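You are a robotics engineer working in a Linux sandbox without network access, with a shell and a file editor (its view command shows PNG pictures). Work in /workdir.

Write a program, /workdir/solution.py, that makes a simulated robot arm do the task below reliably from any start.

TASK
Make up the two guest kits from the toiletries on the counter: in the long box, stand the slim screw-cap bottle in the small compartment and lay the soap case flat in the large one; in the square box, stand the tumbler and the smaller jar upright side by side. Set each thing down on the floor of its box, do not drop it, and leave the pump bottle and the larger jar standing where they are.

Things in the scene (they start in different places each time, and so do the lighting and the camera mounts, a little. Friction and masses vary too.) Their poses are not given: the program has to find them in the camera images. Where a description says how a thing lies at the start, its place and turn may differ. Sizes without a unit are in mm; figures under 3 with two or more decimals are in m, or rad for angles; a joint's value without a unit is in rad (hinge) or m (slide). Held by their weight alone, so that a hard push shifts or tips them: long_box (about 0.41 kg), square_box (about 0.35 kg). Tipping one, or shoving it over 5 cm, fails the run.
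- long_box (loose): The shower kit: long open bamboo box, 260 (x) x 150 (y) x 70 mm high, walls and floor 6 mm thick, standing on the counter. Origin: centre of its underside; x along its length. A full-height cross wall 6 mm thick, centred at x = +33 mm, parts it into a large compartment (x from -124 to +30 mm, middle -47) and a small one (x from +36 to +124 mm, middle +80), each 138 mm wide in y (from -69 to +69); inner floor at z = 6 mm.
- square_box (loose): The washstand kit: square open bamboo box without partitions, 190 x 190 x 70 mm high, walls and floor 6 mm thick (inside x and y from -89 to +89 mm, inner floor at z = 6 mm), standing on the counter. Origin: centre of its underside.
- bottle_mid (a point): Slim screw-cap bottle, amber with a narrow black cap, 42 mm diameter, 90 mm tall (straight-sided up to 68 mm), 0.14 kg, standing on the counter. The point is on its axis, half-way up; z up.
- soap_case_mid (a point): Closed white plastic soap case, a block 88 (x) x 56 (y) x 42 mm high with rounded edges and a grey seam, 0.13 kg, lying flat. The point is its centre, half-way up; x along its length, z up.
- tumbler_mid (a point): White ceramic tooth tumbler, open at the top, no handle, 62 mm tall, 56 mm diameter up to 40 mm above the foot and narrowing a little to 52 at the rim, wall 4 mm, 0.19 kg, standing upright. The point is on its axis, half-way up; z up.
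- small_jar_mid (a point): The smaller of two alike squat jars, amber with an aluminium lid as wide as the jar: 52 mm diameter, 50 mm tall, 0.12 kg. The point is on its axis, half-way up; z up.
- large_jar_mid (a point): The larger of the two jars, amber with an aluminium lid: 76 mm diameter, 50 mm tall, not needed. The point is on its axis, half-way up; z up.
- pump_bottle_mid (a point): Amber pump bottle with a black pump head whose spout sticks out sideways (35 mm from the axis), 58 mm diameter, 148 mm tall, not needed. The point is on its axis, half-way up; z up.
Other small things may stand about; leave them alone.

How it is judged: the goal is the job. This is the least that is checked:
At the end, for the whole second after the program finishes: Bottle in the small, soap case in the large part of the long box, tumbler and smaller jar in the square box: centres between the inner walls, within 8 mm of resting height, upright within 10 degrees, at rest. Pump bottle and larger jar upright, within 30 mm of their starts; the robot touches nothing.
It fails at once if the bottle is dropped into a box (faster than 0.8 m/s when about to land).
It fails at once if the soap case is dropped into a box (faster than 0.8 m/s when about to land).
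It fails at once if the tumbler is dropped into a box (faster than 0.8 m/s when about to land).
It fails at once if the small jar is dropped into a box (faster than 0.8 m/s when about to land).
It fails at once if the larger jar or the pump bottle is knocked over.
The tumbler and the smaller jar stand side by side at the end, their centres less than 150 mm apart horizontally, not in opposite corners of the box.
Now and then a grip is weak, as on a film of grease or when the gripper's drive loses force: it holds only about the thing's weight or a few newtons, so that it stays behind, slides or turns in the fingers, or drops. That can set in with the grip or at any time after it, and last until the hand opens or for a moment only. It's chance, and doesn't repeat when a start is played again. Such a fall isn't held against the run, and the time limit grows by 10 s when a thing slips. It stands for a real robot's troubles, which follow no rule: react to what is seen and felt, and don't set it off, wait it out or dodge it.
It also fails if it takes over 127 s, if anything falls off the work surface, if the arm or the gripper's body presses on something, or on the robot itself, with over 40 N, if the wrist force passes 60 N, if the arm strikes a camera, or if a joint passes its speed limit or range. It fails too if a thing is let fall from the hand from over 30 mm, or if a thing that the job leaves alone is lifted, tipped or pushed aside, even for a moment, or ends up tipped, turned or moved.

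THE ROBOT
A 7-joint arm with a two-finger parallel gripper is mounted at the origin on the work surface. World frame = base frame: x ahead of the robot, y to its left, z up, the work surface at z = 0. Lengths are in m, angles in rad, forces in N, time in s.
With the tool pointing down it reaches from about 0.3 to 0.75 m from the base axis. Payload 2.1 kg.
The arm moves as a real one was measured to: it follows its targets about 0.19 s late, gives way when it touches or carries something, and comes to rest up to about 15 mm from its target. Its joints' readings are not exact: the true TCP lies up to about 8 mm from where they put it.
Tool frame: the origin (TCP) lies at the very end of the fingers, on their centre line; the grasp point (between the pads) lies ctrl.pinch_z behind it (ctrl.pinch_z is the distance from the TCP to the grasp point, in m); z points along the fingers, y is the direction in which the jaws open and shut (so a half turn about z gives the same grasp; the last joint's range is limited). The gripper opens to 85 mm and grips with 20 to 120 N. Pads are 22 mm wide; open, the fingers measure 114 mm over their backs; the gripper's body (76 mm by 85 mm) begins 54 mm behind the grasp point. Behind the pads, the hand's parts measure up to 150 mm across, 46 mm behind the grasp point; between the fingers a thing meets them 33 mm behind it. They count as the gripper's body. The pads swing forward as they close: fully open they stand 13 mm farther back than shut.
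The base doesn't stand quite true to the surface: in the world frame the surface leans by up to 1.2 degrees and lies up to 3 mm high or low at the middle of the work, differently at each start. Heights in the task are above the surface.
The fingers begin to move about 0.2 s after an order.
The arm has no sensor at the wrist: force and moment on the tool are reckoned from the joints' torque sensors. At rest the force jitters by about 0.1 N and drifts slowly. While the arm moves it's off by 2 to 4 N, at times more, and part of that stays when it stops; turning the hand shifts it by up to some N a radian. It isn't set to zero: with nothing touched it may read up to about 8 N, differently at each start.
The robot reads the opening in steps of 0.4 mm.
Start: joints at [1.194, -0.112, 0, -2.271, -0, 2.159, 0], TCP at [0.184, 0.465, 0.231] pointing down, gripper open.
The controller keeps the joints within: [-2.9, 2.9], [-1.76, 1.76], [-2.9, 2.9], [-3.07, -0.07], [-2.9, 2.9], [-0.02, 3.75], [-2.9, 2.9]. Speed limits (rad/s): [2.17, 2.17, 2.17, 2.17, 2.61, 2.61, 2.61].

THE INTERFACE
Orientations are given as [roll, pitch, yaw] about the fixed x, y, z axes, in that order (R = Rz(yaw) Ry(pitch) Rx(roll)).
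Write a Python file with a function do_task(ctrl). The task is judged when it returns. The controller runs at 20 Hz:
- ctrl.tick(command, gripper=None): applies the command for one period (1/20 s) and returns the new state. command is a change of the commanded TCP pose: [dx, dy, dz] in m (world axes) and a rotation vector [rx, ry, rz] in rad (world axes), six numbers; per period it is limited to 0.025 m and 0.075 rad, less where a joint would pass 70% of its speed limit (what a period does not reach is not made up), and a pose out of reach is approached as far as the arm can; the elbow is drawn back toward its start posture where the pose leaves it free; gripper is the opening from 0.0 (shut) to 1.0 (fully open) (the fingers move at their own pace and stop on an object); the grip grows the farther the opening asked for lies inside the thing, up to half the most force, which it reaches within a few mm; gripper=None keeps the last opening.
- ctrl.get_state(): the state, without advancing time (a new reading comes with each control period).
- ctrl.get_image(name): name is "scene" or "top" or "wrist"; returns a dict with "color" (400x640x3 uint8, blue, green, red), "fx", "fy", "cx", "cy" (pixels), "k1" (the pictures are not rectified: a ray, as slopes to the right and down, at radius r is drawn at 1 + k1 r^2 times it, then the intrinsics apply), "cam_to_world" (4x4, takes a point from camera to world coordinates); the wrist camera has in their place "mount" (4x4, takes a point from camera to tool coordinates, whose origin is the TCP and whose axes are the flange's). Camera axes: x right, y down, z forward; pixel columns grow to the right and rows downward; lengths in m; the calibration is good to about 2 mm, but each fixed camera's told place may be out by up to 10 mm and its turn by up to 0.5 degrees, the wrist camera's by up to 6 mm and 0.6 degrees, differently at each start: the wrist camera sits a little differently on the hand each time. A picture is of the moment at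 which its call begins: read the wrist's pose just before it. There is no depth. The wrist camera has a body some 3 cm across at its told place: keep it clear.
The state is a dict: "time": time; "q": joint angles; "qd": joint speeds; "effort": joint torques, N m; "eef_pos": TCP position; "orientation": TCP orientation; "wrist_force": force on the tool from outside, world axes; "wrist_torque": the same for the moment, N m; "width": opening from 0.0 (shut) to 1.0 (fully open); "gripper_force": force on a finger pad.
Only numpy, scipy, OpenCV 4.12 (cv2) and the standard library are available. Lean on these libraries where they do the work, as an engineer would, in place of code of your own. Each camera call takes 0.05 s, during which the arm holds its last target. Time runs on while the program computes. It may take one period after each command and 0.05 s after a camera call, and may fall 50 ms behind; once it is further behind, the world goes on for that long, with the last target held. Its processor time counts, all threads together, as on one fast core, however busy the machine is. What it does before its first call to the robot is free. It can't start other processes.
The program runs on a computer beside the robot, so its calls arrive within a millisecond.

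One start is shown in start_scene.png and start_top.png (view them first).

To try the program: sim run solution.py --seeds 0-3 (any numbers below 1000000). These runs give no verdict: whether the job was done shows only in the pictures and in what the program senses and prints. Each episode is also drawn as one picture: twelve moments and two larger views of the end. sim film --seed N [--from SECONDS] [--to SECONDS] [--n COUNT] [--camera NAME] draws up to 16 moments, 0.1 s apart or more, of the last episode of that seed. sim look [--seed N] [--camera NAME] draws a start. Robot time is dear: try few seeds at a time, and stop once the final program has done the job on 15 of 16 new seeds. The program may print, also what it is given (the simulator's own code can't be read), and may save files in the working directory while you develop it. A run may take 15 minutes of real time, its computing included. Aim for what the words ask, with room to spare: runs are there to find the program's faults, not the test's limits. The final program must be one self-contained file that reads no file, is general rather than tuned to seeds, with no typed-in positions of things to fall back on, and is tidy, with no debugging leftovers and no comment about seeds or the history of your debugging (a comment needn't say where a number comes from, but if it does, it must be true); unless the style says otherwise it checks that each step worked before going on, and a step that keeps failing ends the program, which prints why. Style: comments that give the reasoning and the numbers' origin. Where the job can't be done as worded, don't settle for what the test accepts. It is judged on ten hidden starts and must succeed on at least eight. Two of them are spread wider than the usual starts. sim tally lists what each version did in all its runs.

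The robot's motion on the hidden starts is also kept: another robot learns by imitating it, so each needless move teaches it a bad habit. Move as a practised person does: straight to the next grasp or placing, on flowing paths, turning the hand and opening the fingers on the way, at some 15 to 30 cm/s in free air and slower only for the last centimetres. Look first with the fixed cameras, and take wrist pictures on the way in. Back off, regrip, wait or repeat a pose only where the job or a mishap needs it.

View /workdir/start_scene.png

View /workdir/start_top.png

```bash
cd /workdir; ls -la; sim --help; sim run --help; sim look --help; sim film --help; nproc; python3 -V
```

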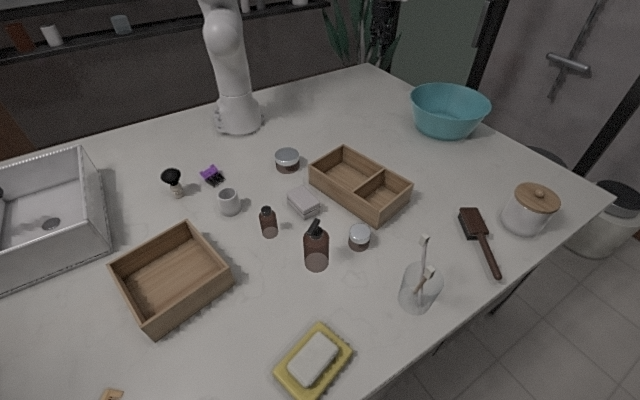

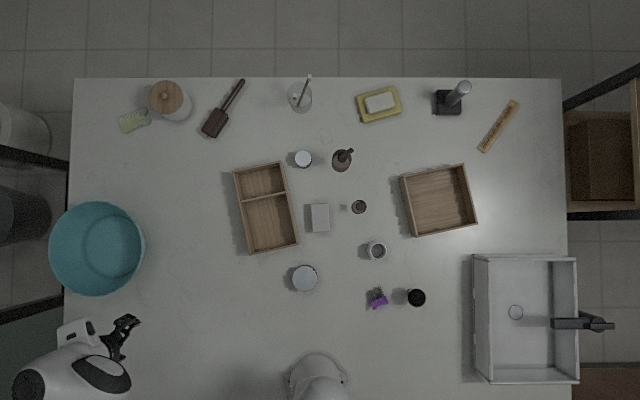

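```text
total 684
drwxr-xr-x  3 agent agent   4096 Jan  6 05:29 .
drwxr-xr-x 23 root  root    4096 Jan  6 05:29 ..
drwxr-xr-x  2 agent agent   4096 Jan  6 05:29 pics
-rw-r--r--  1 agent agent 347605 Jan  1  1970 start_scene.png
-rw-r--r--  1 agent agent 337503 Jan  1  1970 start_top.png
usage: sim [-h] {run,look,film,tally} ...

positional arguments:
  {run,look,film,tally}

options:
  -h, --help            show this help message and exit
usage: sim run [-h] [--seeds SEEDS] [--film] program

positional arguments:
  program

options:
  -h, --help     show this help message and exit
  --seeds SEEDS
  --film
usage: sim look [-h] [--seed SEED] [--camera CAMERA]

options:
  -h, --help       show this help message and exit
  --seed SEED
  --camera CAMERA
usage: sim film [-h] [--seed SEED] [--from START] [--to STOP] [--n N]
                [--camera CAMERA]

options:
  -h, --help       show this help message and exit
  --seed SEED
  --from START
  --to STOP
  --n N
  --camera CAMERA
4
Python 3.13.15
```

```bash
cd /workdir; mkdir -p data; cat > cap.py <<'E'
import numpy as np, pickle, os, time
def do_task(ctrl):
    d={}
    for n in ("scene","top","wrist"):
        d[n]=[ctrl.get_image(n) for _ in range(3 if n!='wrist' else 1)]
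    d['state']=ctrl.get_state(); d['pinch']=ctrl.pinch_z
    print([a for a in dir(ctrl) if not a.startswith('_')], ctrl.pinch_z, d['state'])
    for n in ("scene","top","wrist"):
        print(n,{k:np.round(v,4).tolist() for k,v in d[n][0].items() if k!='color'})
    k=len(os.listdir('data'))
    pickle.dump(d,open('data/c%d_%d.pkl'%(k,os.getpid()),'wb'))
E
sim run cap.py --seeds 0-1; ls data pics; sim look --seed 2; python3 -c "import cv2,scipy,numpy;print(cv2.__version__,scipy.__version__,numpy.__version__)"; pip list 2>/dev/null
```

```text
seed 0: ran (1.65 s)
  peaks (forces smoothed over 0.04 s; joint_speed as a share of its limit): {'wrist_N': 0.06, 'joint_speed': 0.0}
  printed:
    ['IKError', 'get_image', 'get_state', 'pinch_z', 'tick'] 0.0187 {'time': 0.35, 'q': array([ 1.19398768e+00, -1.11157318e-01,  1.93050237e-05, -2.27339261e+00,
            6.81441960e-06,  2.15934291e+00,  1.10750653e-05]), 'qd': array([-6.16429238e-05, -1.55706286e-04,  9.95646104e-05, -2.26694678e-04,
           -3.12912075e-04, -1.08832098e-04, -2.73263397e-04]), 'effort': array([  0.60113484, -29.18970738,   0.44388408,  23.61940703,
             0.86551335,   1.99725038,  -0.14588537]), 'eef_pos': array([0.18356205, 0.46390092, 0.22993295]), 'orientation': array([-3.14158917e+00,  2.89238036e-03,  1.19399200e+00]), 'wrist_force': array([ 2.44002098,  3.35044442, -5.43028863]), 'wrist_torque': array([ 0.38422197, -0.63367378, -0.2046819 ]), 'gripper_force': 0.0, 'width': 0.9987470725995317}
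    scene {'fx': 307.873, 'fy': 307.873, 'cx': 319.4045, 'cy': 199.6223, 'k1': -0.0314, 'cam_to_world': [[0.522, 0.5862, -0.6196, 1.0386], [0.8528, -0.3453, 0.3917, -0.3331], [0.0157, -0.7329, -0.6802, 0.6197], [0.0, 0.0, 0.0, 1.0]]}
    top {'fx': 389.1092, 'fy': 389.1092, 'cx': 321.4112, 'cy': 198.5173, 'k1': -0.0248, 'cam_to_world': [[0.0083, -0.9972, 0.0746, 0.4657], [-0.9999, -0.0073, 0.0128, -0.0275], [-0.0123, -0.0747, -0.9971, 1.2286], [0.0, 0.0, 0.0, 1.0]]}
    wrist {'fx': 360.954, 'fy': 360.954, 'cx': 320.343, 'cy': 188.3445, 'k1': 0.0237, 'mount': [[0.0007, 0.9658, 0.2591, -0.0657], [-1.0, 0.0004, 0.0011, -0.0037], [0.001, -0.2591, 0.9658, -0.1428], [0.0, 0.0, 0.0, 1.0]]}
seed 1: ran (1.65 s)
  peaks (forces smoothed over 0.04 s; joint_speed as a share of its limit): {'wrist_N': 0.04, 'joint_speed': 0.0}
  printed:
    ['IKError', 'get_image', 'get_state', 'pinch_z', 'tick'] 0.0187 {'time': 0.35, 'q': array([ 1.19400358e+00, -1.11072642e-01, -2.36129083e-05, -2.27338333e+00,
           -1.24046384e-05,  2.15937005e+00, -1.09484886e-05]), 'qd': array([-4.53037180e-04, -3.54152771e-05,  1.71336328e-04, -3.21336518e-04,
           -2.89040096e-04,  1.02801366e-05,  3.42203594e-04]), 'effort': array([  0.59434392, -27.03391185,   0.48868263,  24.70281823,
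             0.54829643,   3.32556594,  -0.17825069]), 'eef_pos': array([0.18357835, 0.46389753, 0.22989726]), 'orientation': array([3.14158501e+00, 2.94063854e-03, 1.19399795e+00]), 'wrist_force': array([ 0.0968024 , -4.04359263, -1.33967975]), 'wrist_torque': array([-0.21002969,  0.07263423, -0.22122302]), 'gripper_force': 0.0, 'width': 0.9987470725995317}
    scene {'fx': 307.873, 'fy': 307.873, 'cx': 319.4045, 'cy': 199.6223, 'k1': -0.0314, 'cam_to_world': [[0.5378, 0.593, -0.5993, 1.0345], [0.8428, -0.3961, 0.3644, -0.3036], [-0.0213, -0.7011, -0.7128, 0.6096], [0.0, 0.0, 0.0, 1.0]]}
    top {'fx': 389.1092, 'fy': 389.1092, 'cx': 321.4112, 'cy': 198.5173, 'k1': -0.0248, 'cam_to_world': [[0.0149, -0.998, 0.0617, 0.4797], [-0.9996, -0.0163, -0.0224, 0.0097], [0.0234, -0.0614, -0.9978, 1.206], [0.0, 0.0, 0.0, 1.0]]}
    wrist {'fx': 360.954, 'fy': 360.954, 'cx': 320.343, 'cy': 188.3445, 'k1': 0.0237, 'mount': [[0.0007, 0.9658, 0.2591, -0.0657], [-1.0, 0.0004, 0.0011, -0.0038], [0.001, -0.2591, 0.9658, -0.1428], [0.0, 0.0, 0.0, 1.0]]}
2 run
data:
c0_879.pkl
c1_878.pkl

pics:
picture: /workdir/pics/look_1.png
4.12.0 1.16.1 2.3.5
```

```bash
cd /workdir; ls pics; sim tally; python3 -c "
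import cv2;print(cv2.imread('pics/look_1.png').shape)"
```

View /workdir/pics/look_1.png

```text
look_1.png
version 1, cap.py: 2 runs, on seeds 0-1; peak wrist force 0 N, highest fall 0 mm, largest shift of a thing to be left alone 0 mm
The program as it stands hasn't run.
(400, 640, 3)
```

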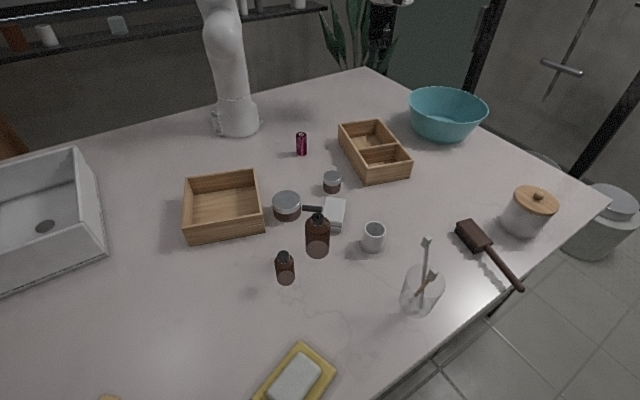

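```bash
cd /workdir; mkdir -p looks; for s in $(seq 0 23); do for c in scene top; do p=$(sim look --seed $s --camera $c | awk '{print $2}'); mv $p looks/${c}_$s.png; done; done; python3 -c "
import cv2,numpy as np
for k in range(2):
  ims=[cv2.resize(cv2.imread(f'looks/top_{s}.png')[70:350,150:550],None,fx=1.3,fy=1.3,interpolation=cv2.INTER_CUBIC) for s in range(k*12,k*12+12)]
  cv2.imwrite(f'pics/m{k}.png',np.vstack([np.hstack(ims[i*3:i*3+3]) for i in range(4)]))
  ims=[cv2.resize(cv2.imread(f'looks/scene_{s}.png')[90:370,80:480],None,fx=1.3,fy=1.3,interpolation=cv2.INTER_CUBIC) for s in range(k*12,k*12+12)]
  cv2.imwrite(f'pics/s{k}.png',np.vstack([np.hstack(ims[i*3:i*3+3]) for i in range(4)]))
"
```

View /workdir/pics/m0.png

View /workdir/pics/s0.png

View /workdir/pics/m1.png

View /workdir/pics/s1.png

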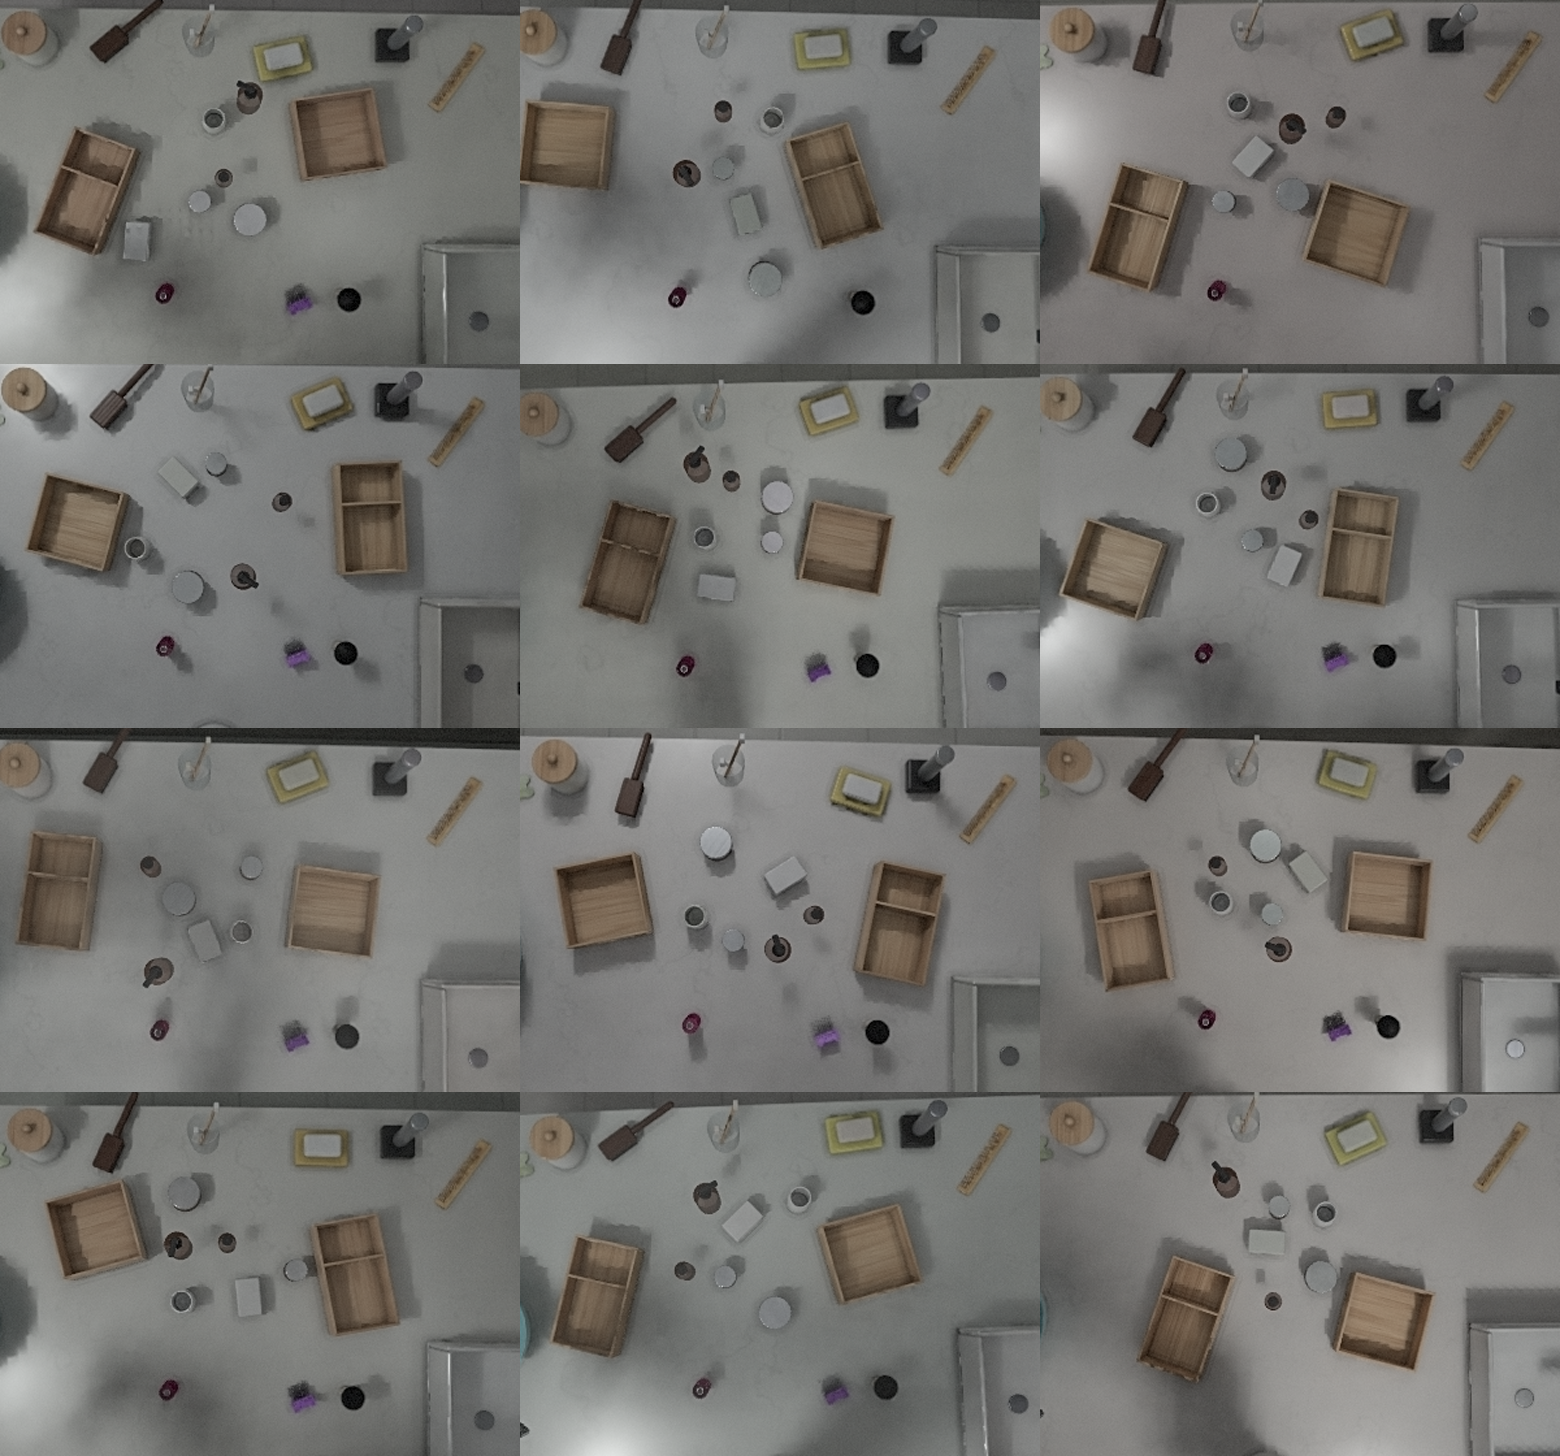

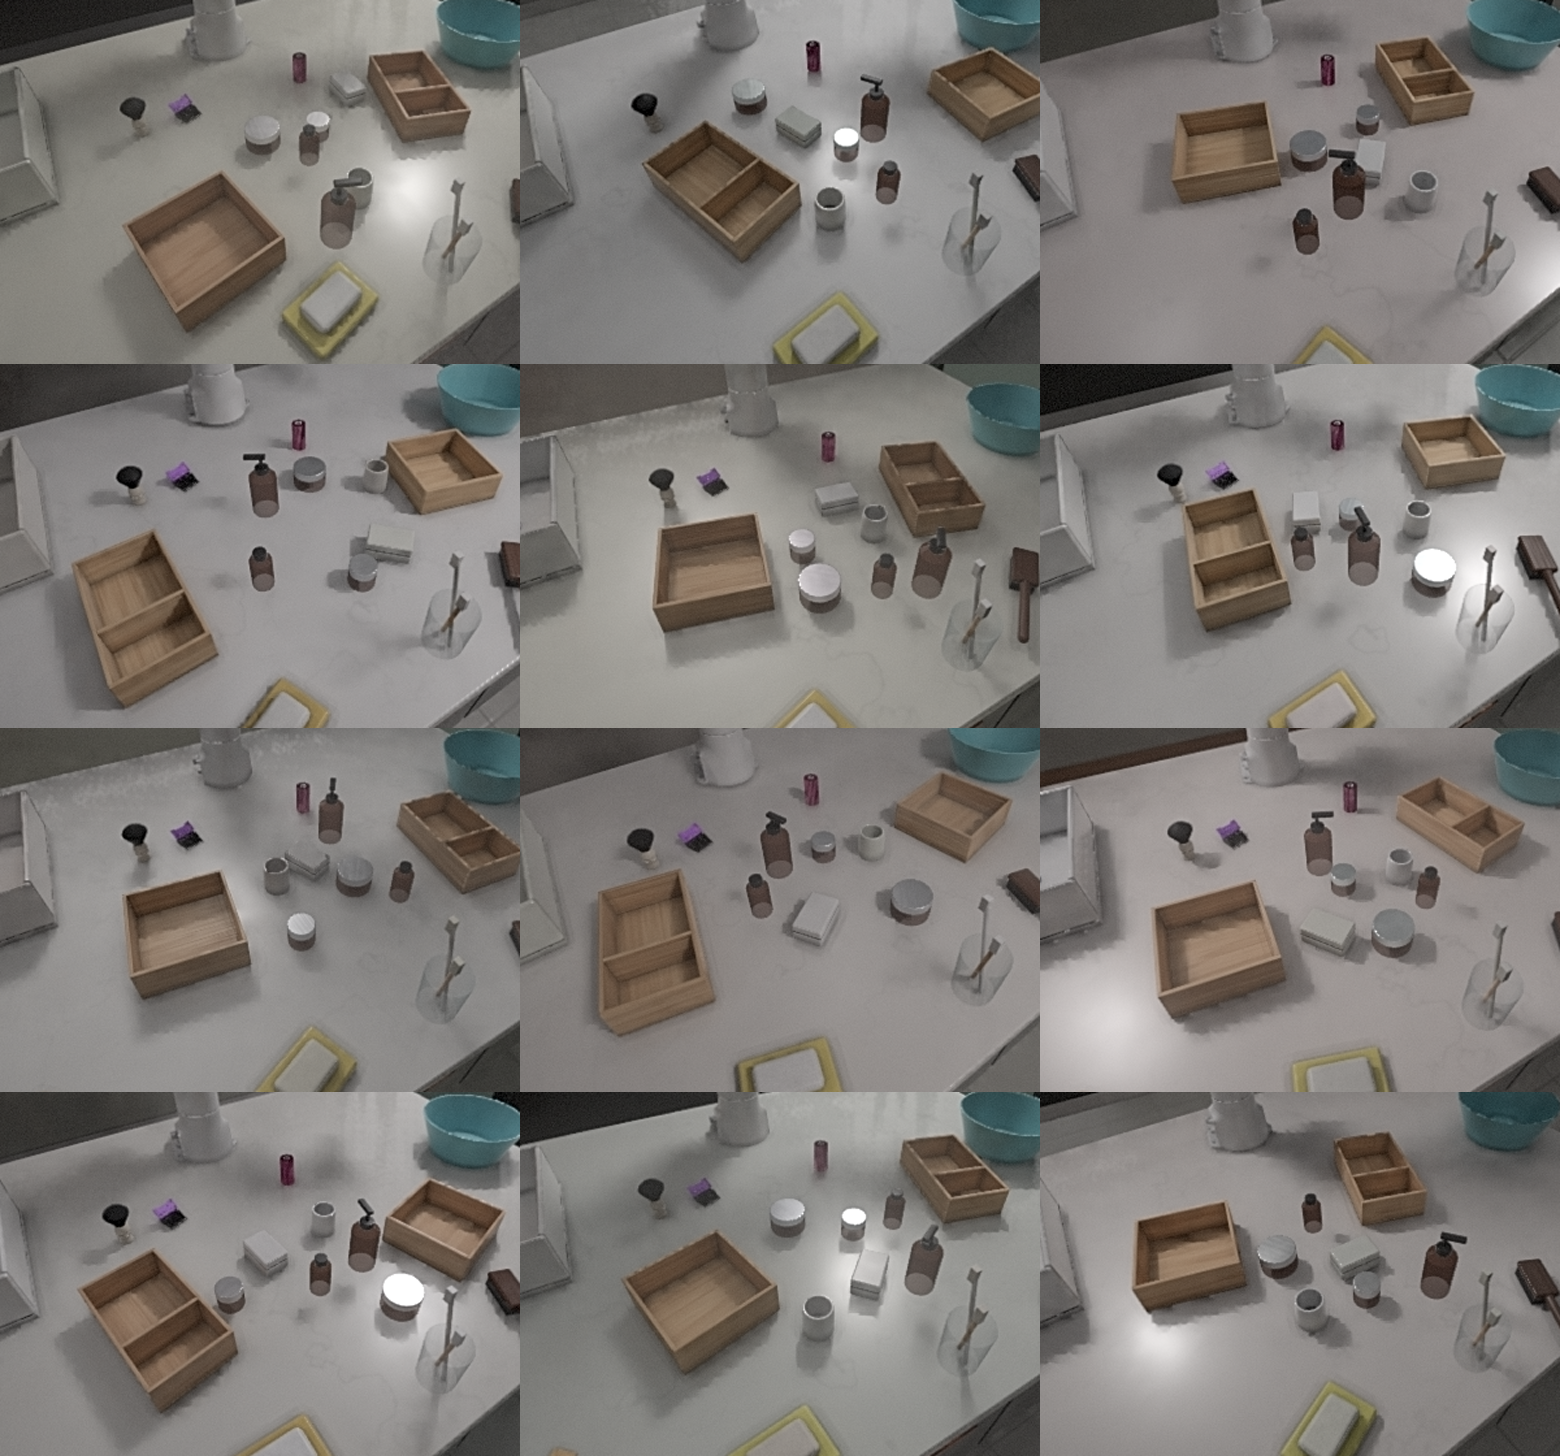

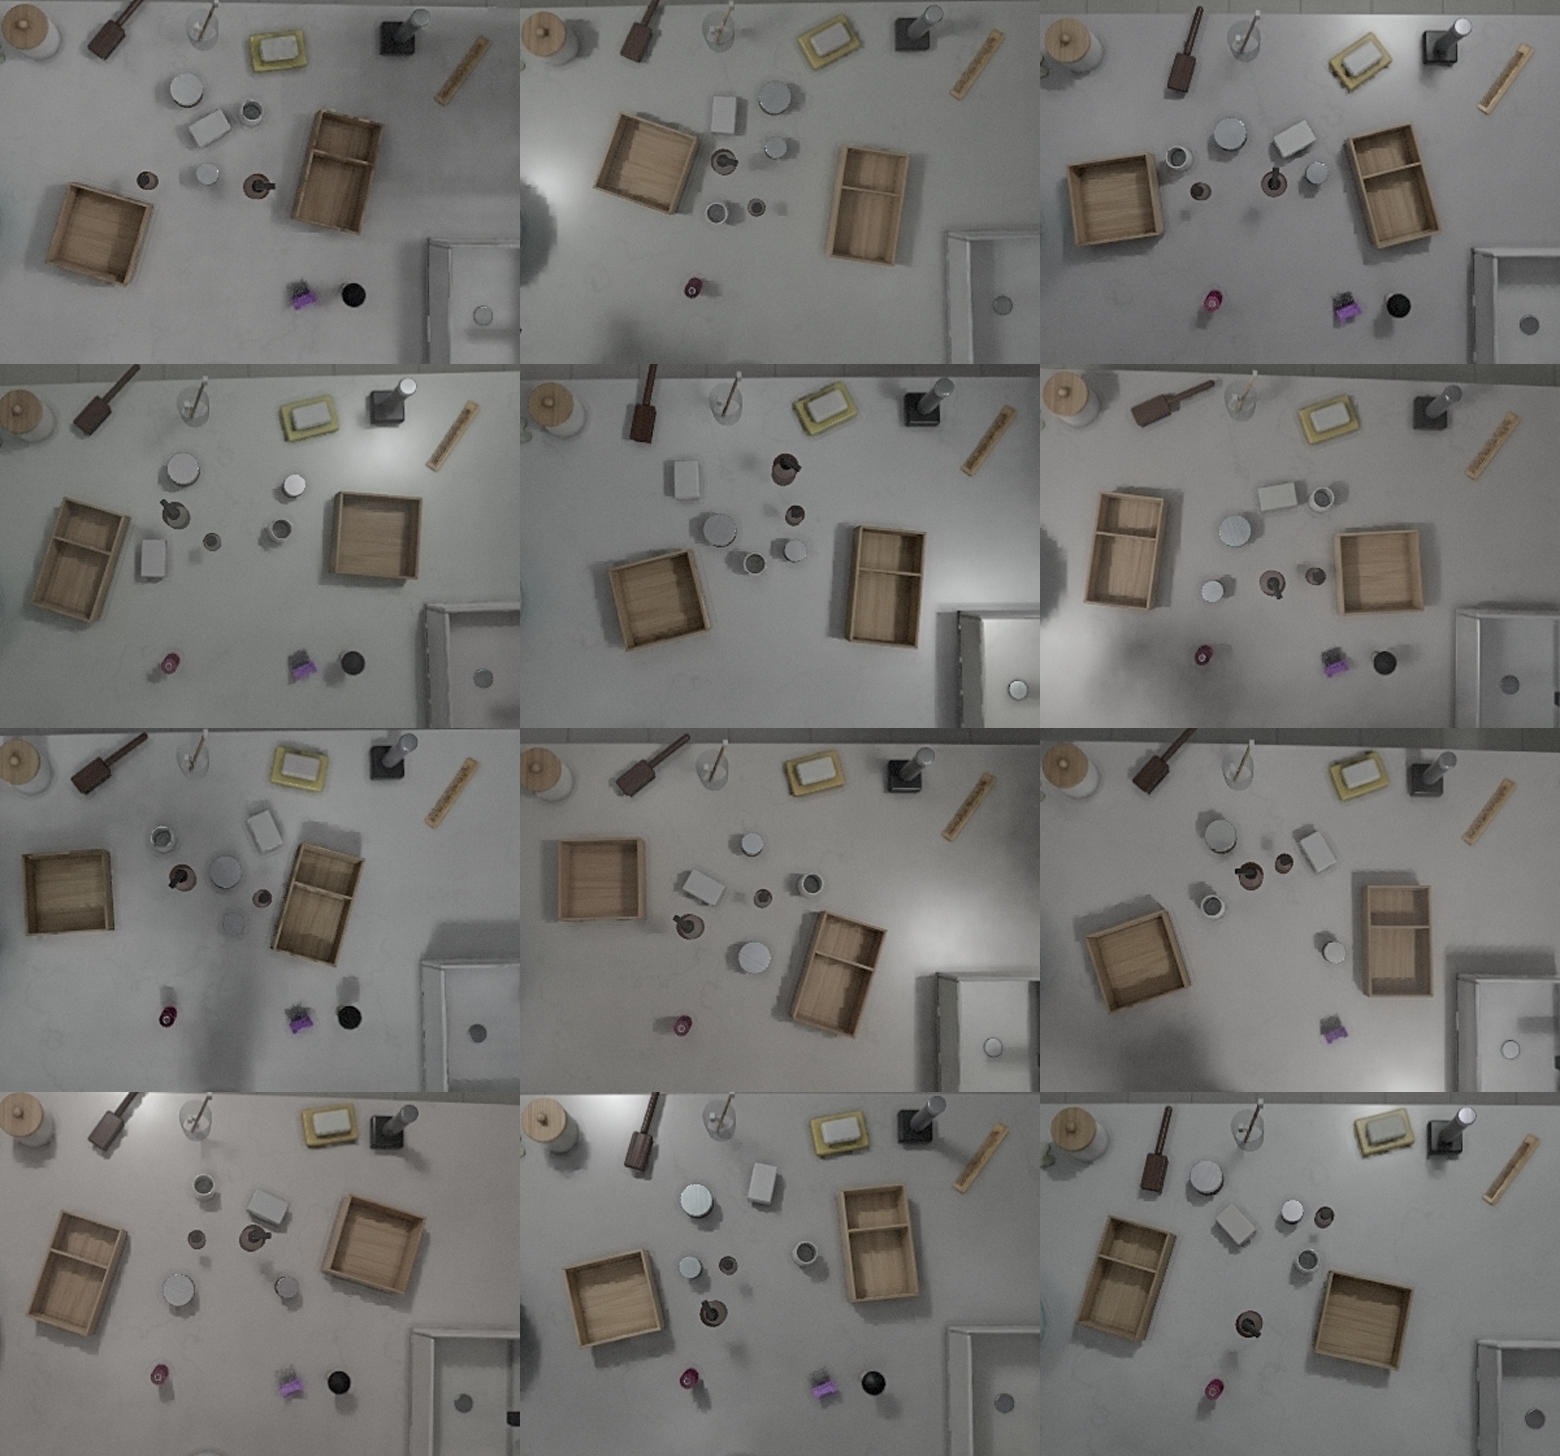

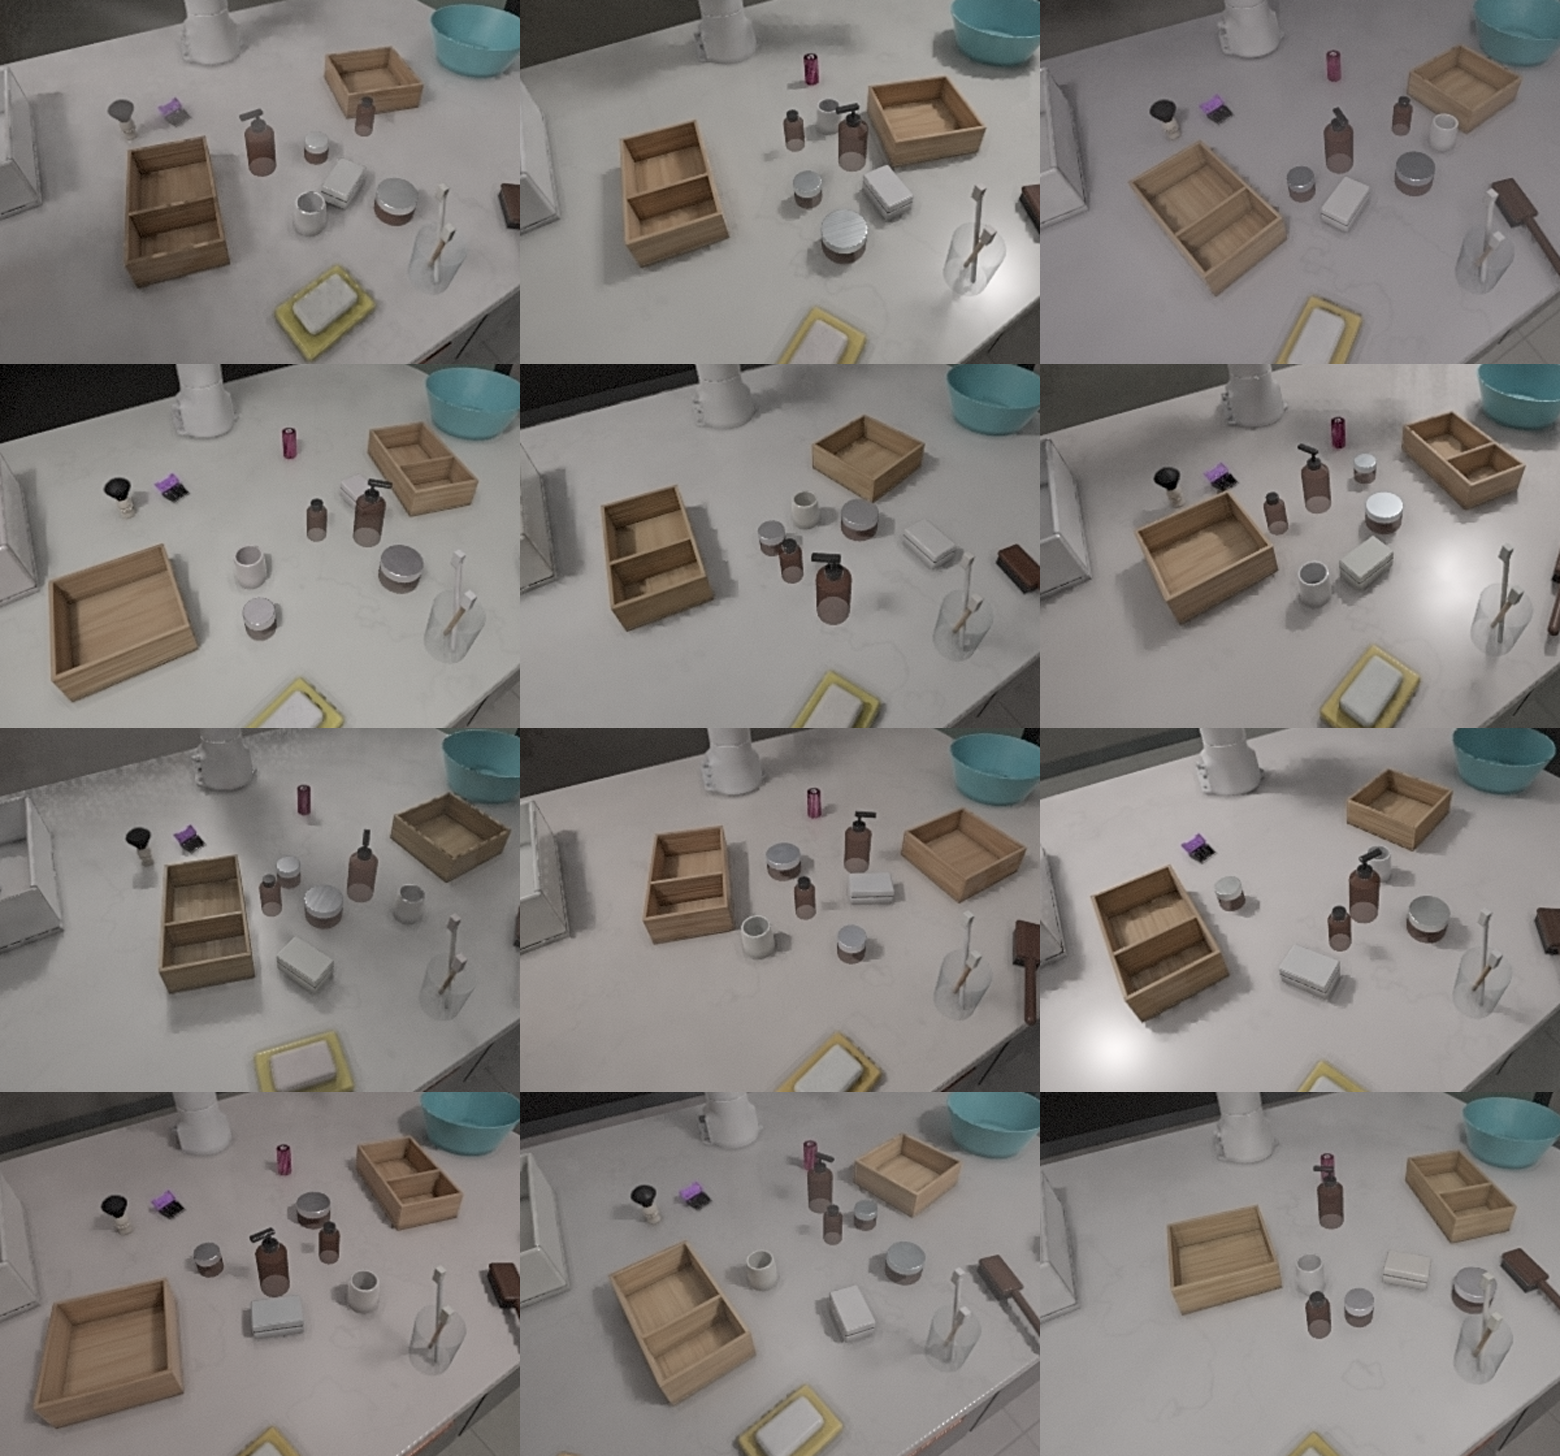

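```bash
cd /workdir; rm data/*; cat > cap.py <<'E'
import numpy as np, pickle, os, time, cv2
def seed_of(img):
    g=cv2.GaussianBlur(img,(0,0),3).astype(float)
    return None
def do_task(ctrl):
    d={n:[ctrl.get_image(n) for _ in range(2)] for n in ("scene","top")}
    d['state']=ctrl.get_state(); d['wrist']=[ctrl.get_image('wrist')]
    pickle.dump(d,open('data/raw_%d_%d.pkl'%(os.getpid(),time.time()*1000%1e7),'wb'))
E
cat > exp1.py <<'E'
import numpy as np, pickle, os, time
from scipy.spatial.transform import Rotation as Ro
def do_task(ctrl):
    d={n:[ctrl.get_image(n) for _ in range(2)] for n in ("scene","top")}
    s=ctrl.get_state(); p=np.r_[s['eef_pos'],s['orientation'][2]]; log=[]; W=[]
    def pic():
        s=ctrl.get_state(); W.append((s,ctrl.get_image('wrist')))
    def go(q,T,g=None,pics=()):
        nonlocal p
        a=p.copy(); n=int(T*20)
        for i in range(1,n+1):
            u=i/n; u=u**3*(10-15*u+6*u*u); t=a+(np.array(q)-a)*u; dd=t-p; p=t
            s=ctrl.tick([*dd[:3],0,0,dd[3]],g); log.append((p.copy(),g,s))
            if i in pics: pic()
    pic()
    go([.48,0,.23,0],3,1,pics=(30,40,50)); go(p,1); pic()
    go(p,1.2,.75); pic(); go(p,1.2,.5); pic(); go(p,1.2,0); pic()
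    go([.48,0,.23,1.5],2,1); go(p,.7); pic()
    go([.55,-.1,.18,-1.2],3.2,1); go(p,.7); pic()
    go([.55,-.1,.25,-1.2],1,1); go(p,1);go([.55,-.1,.20,-1.2],2,1); go(p,1)
    d['log']=log; d['W']=W
    pickle.dump(d,open('data/exp_%d.pkl'%(os.getpid()),'wb'))
E
sim run exp1.py --seeds 0-1; sim run cap.py --seeds 0-23 | grep -c ran; cat > ren.py <<'E'
import glob,pickle,cv2,numpy as np,os
L={int(f.split('_')[1][:-4]):cv2.GaussianBlur(cv2.imread(f),(0,0),2).astype(float) for f in glob.glob('looks/top_*.png')}
for f in glob.glob('data/raw_*')+glob.glob('data/exp_*'):
    d=pickle.load(open(f,'rb')); g=cv2.GaussianBlur(d['top'][0]['color'],(0,0),2)
    s=min(L,key=lambda k:np.abs(L[k]-g).mean()); os.rename(f,'data/%s%d.pkl'%('s' if 'raw' in f else 'e',s))
E
python3 ren.py; ls data pics
```

```text
seed 0: ran (21.2 s)
  peaks (forces smoothed over 0.04 s; joint_speed as a share of its limit): {'wrist_N': 1.63, 'joint_speed': 0.54}
seed 1: ran (21.2 s)
  peaks (forces smoothed over 0.04 s; joint_speed as a share of its limit): {'wrist_N': 1.63, 'joint_speed': 0.54}
seed 0 drawn, picture: /workdir/pics/film_4_0.png
seed 1 drawn, picture: /workdir/pics/film_4_1.png
2 run
24
data:
e0.pkl
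e1.pkl
s0.pkl
s1.pkl
s10.pkl
s11.pkl
s12.pkl
s13.pkl
s14.pkl
s15.pkl
s16.pkl
s17.pkl
s18.pkl
s19.pkl
s2.pkl
s20.pkl
s21.pkl
s22.pkl
s23.pkl
s3.pkl
s4.pkl
s5.pkl
s6.pkl
s7.pkl
s8.pkl
s9.pkl

pics:
film_4_0.png
film_4_1.png
look_1.png
m0.png
m1.png
s0.png
s1.png
```

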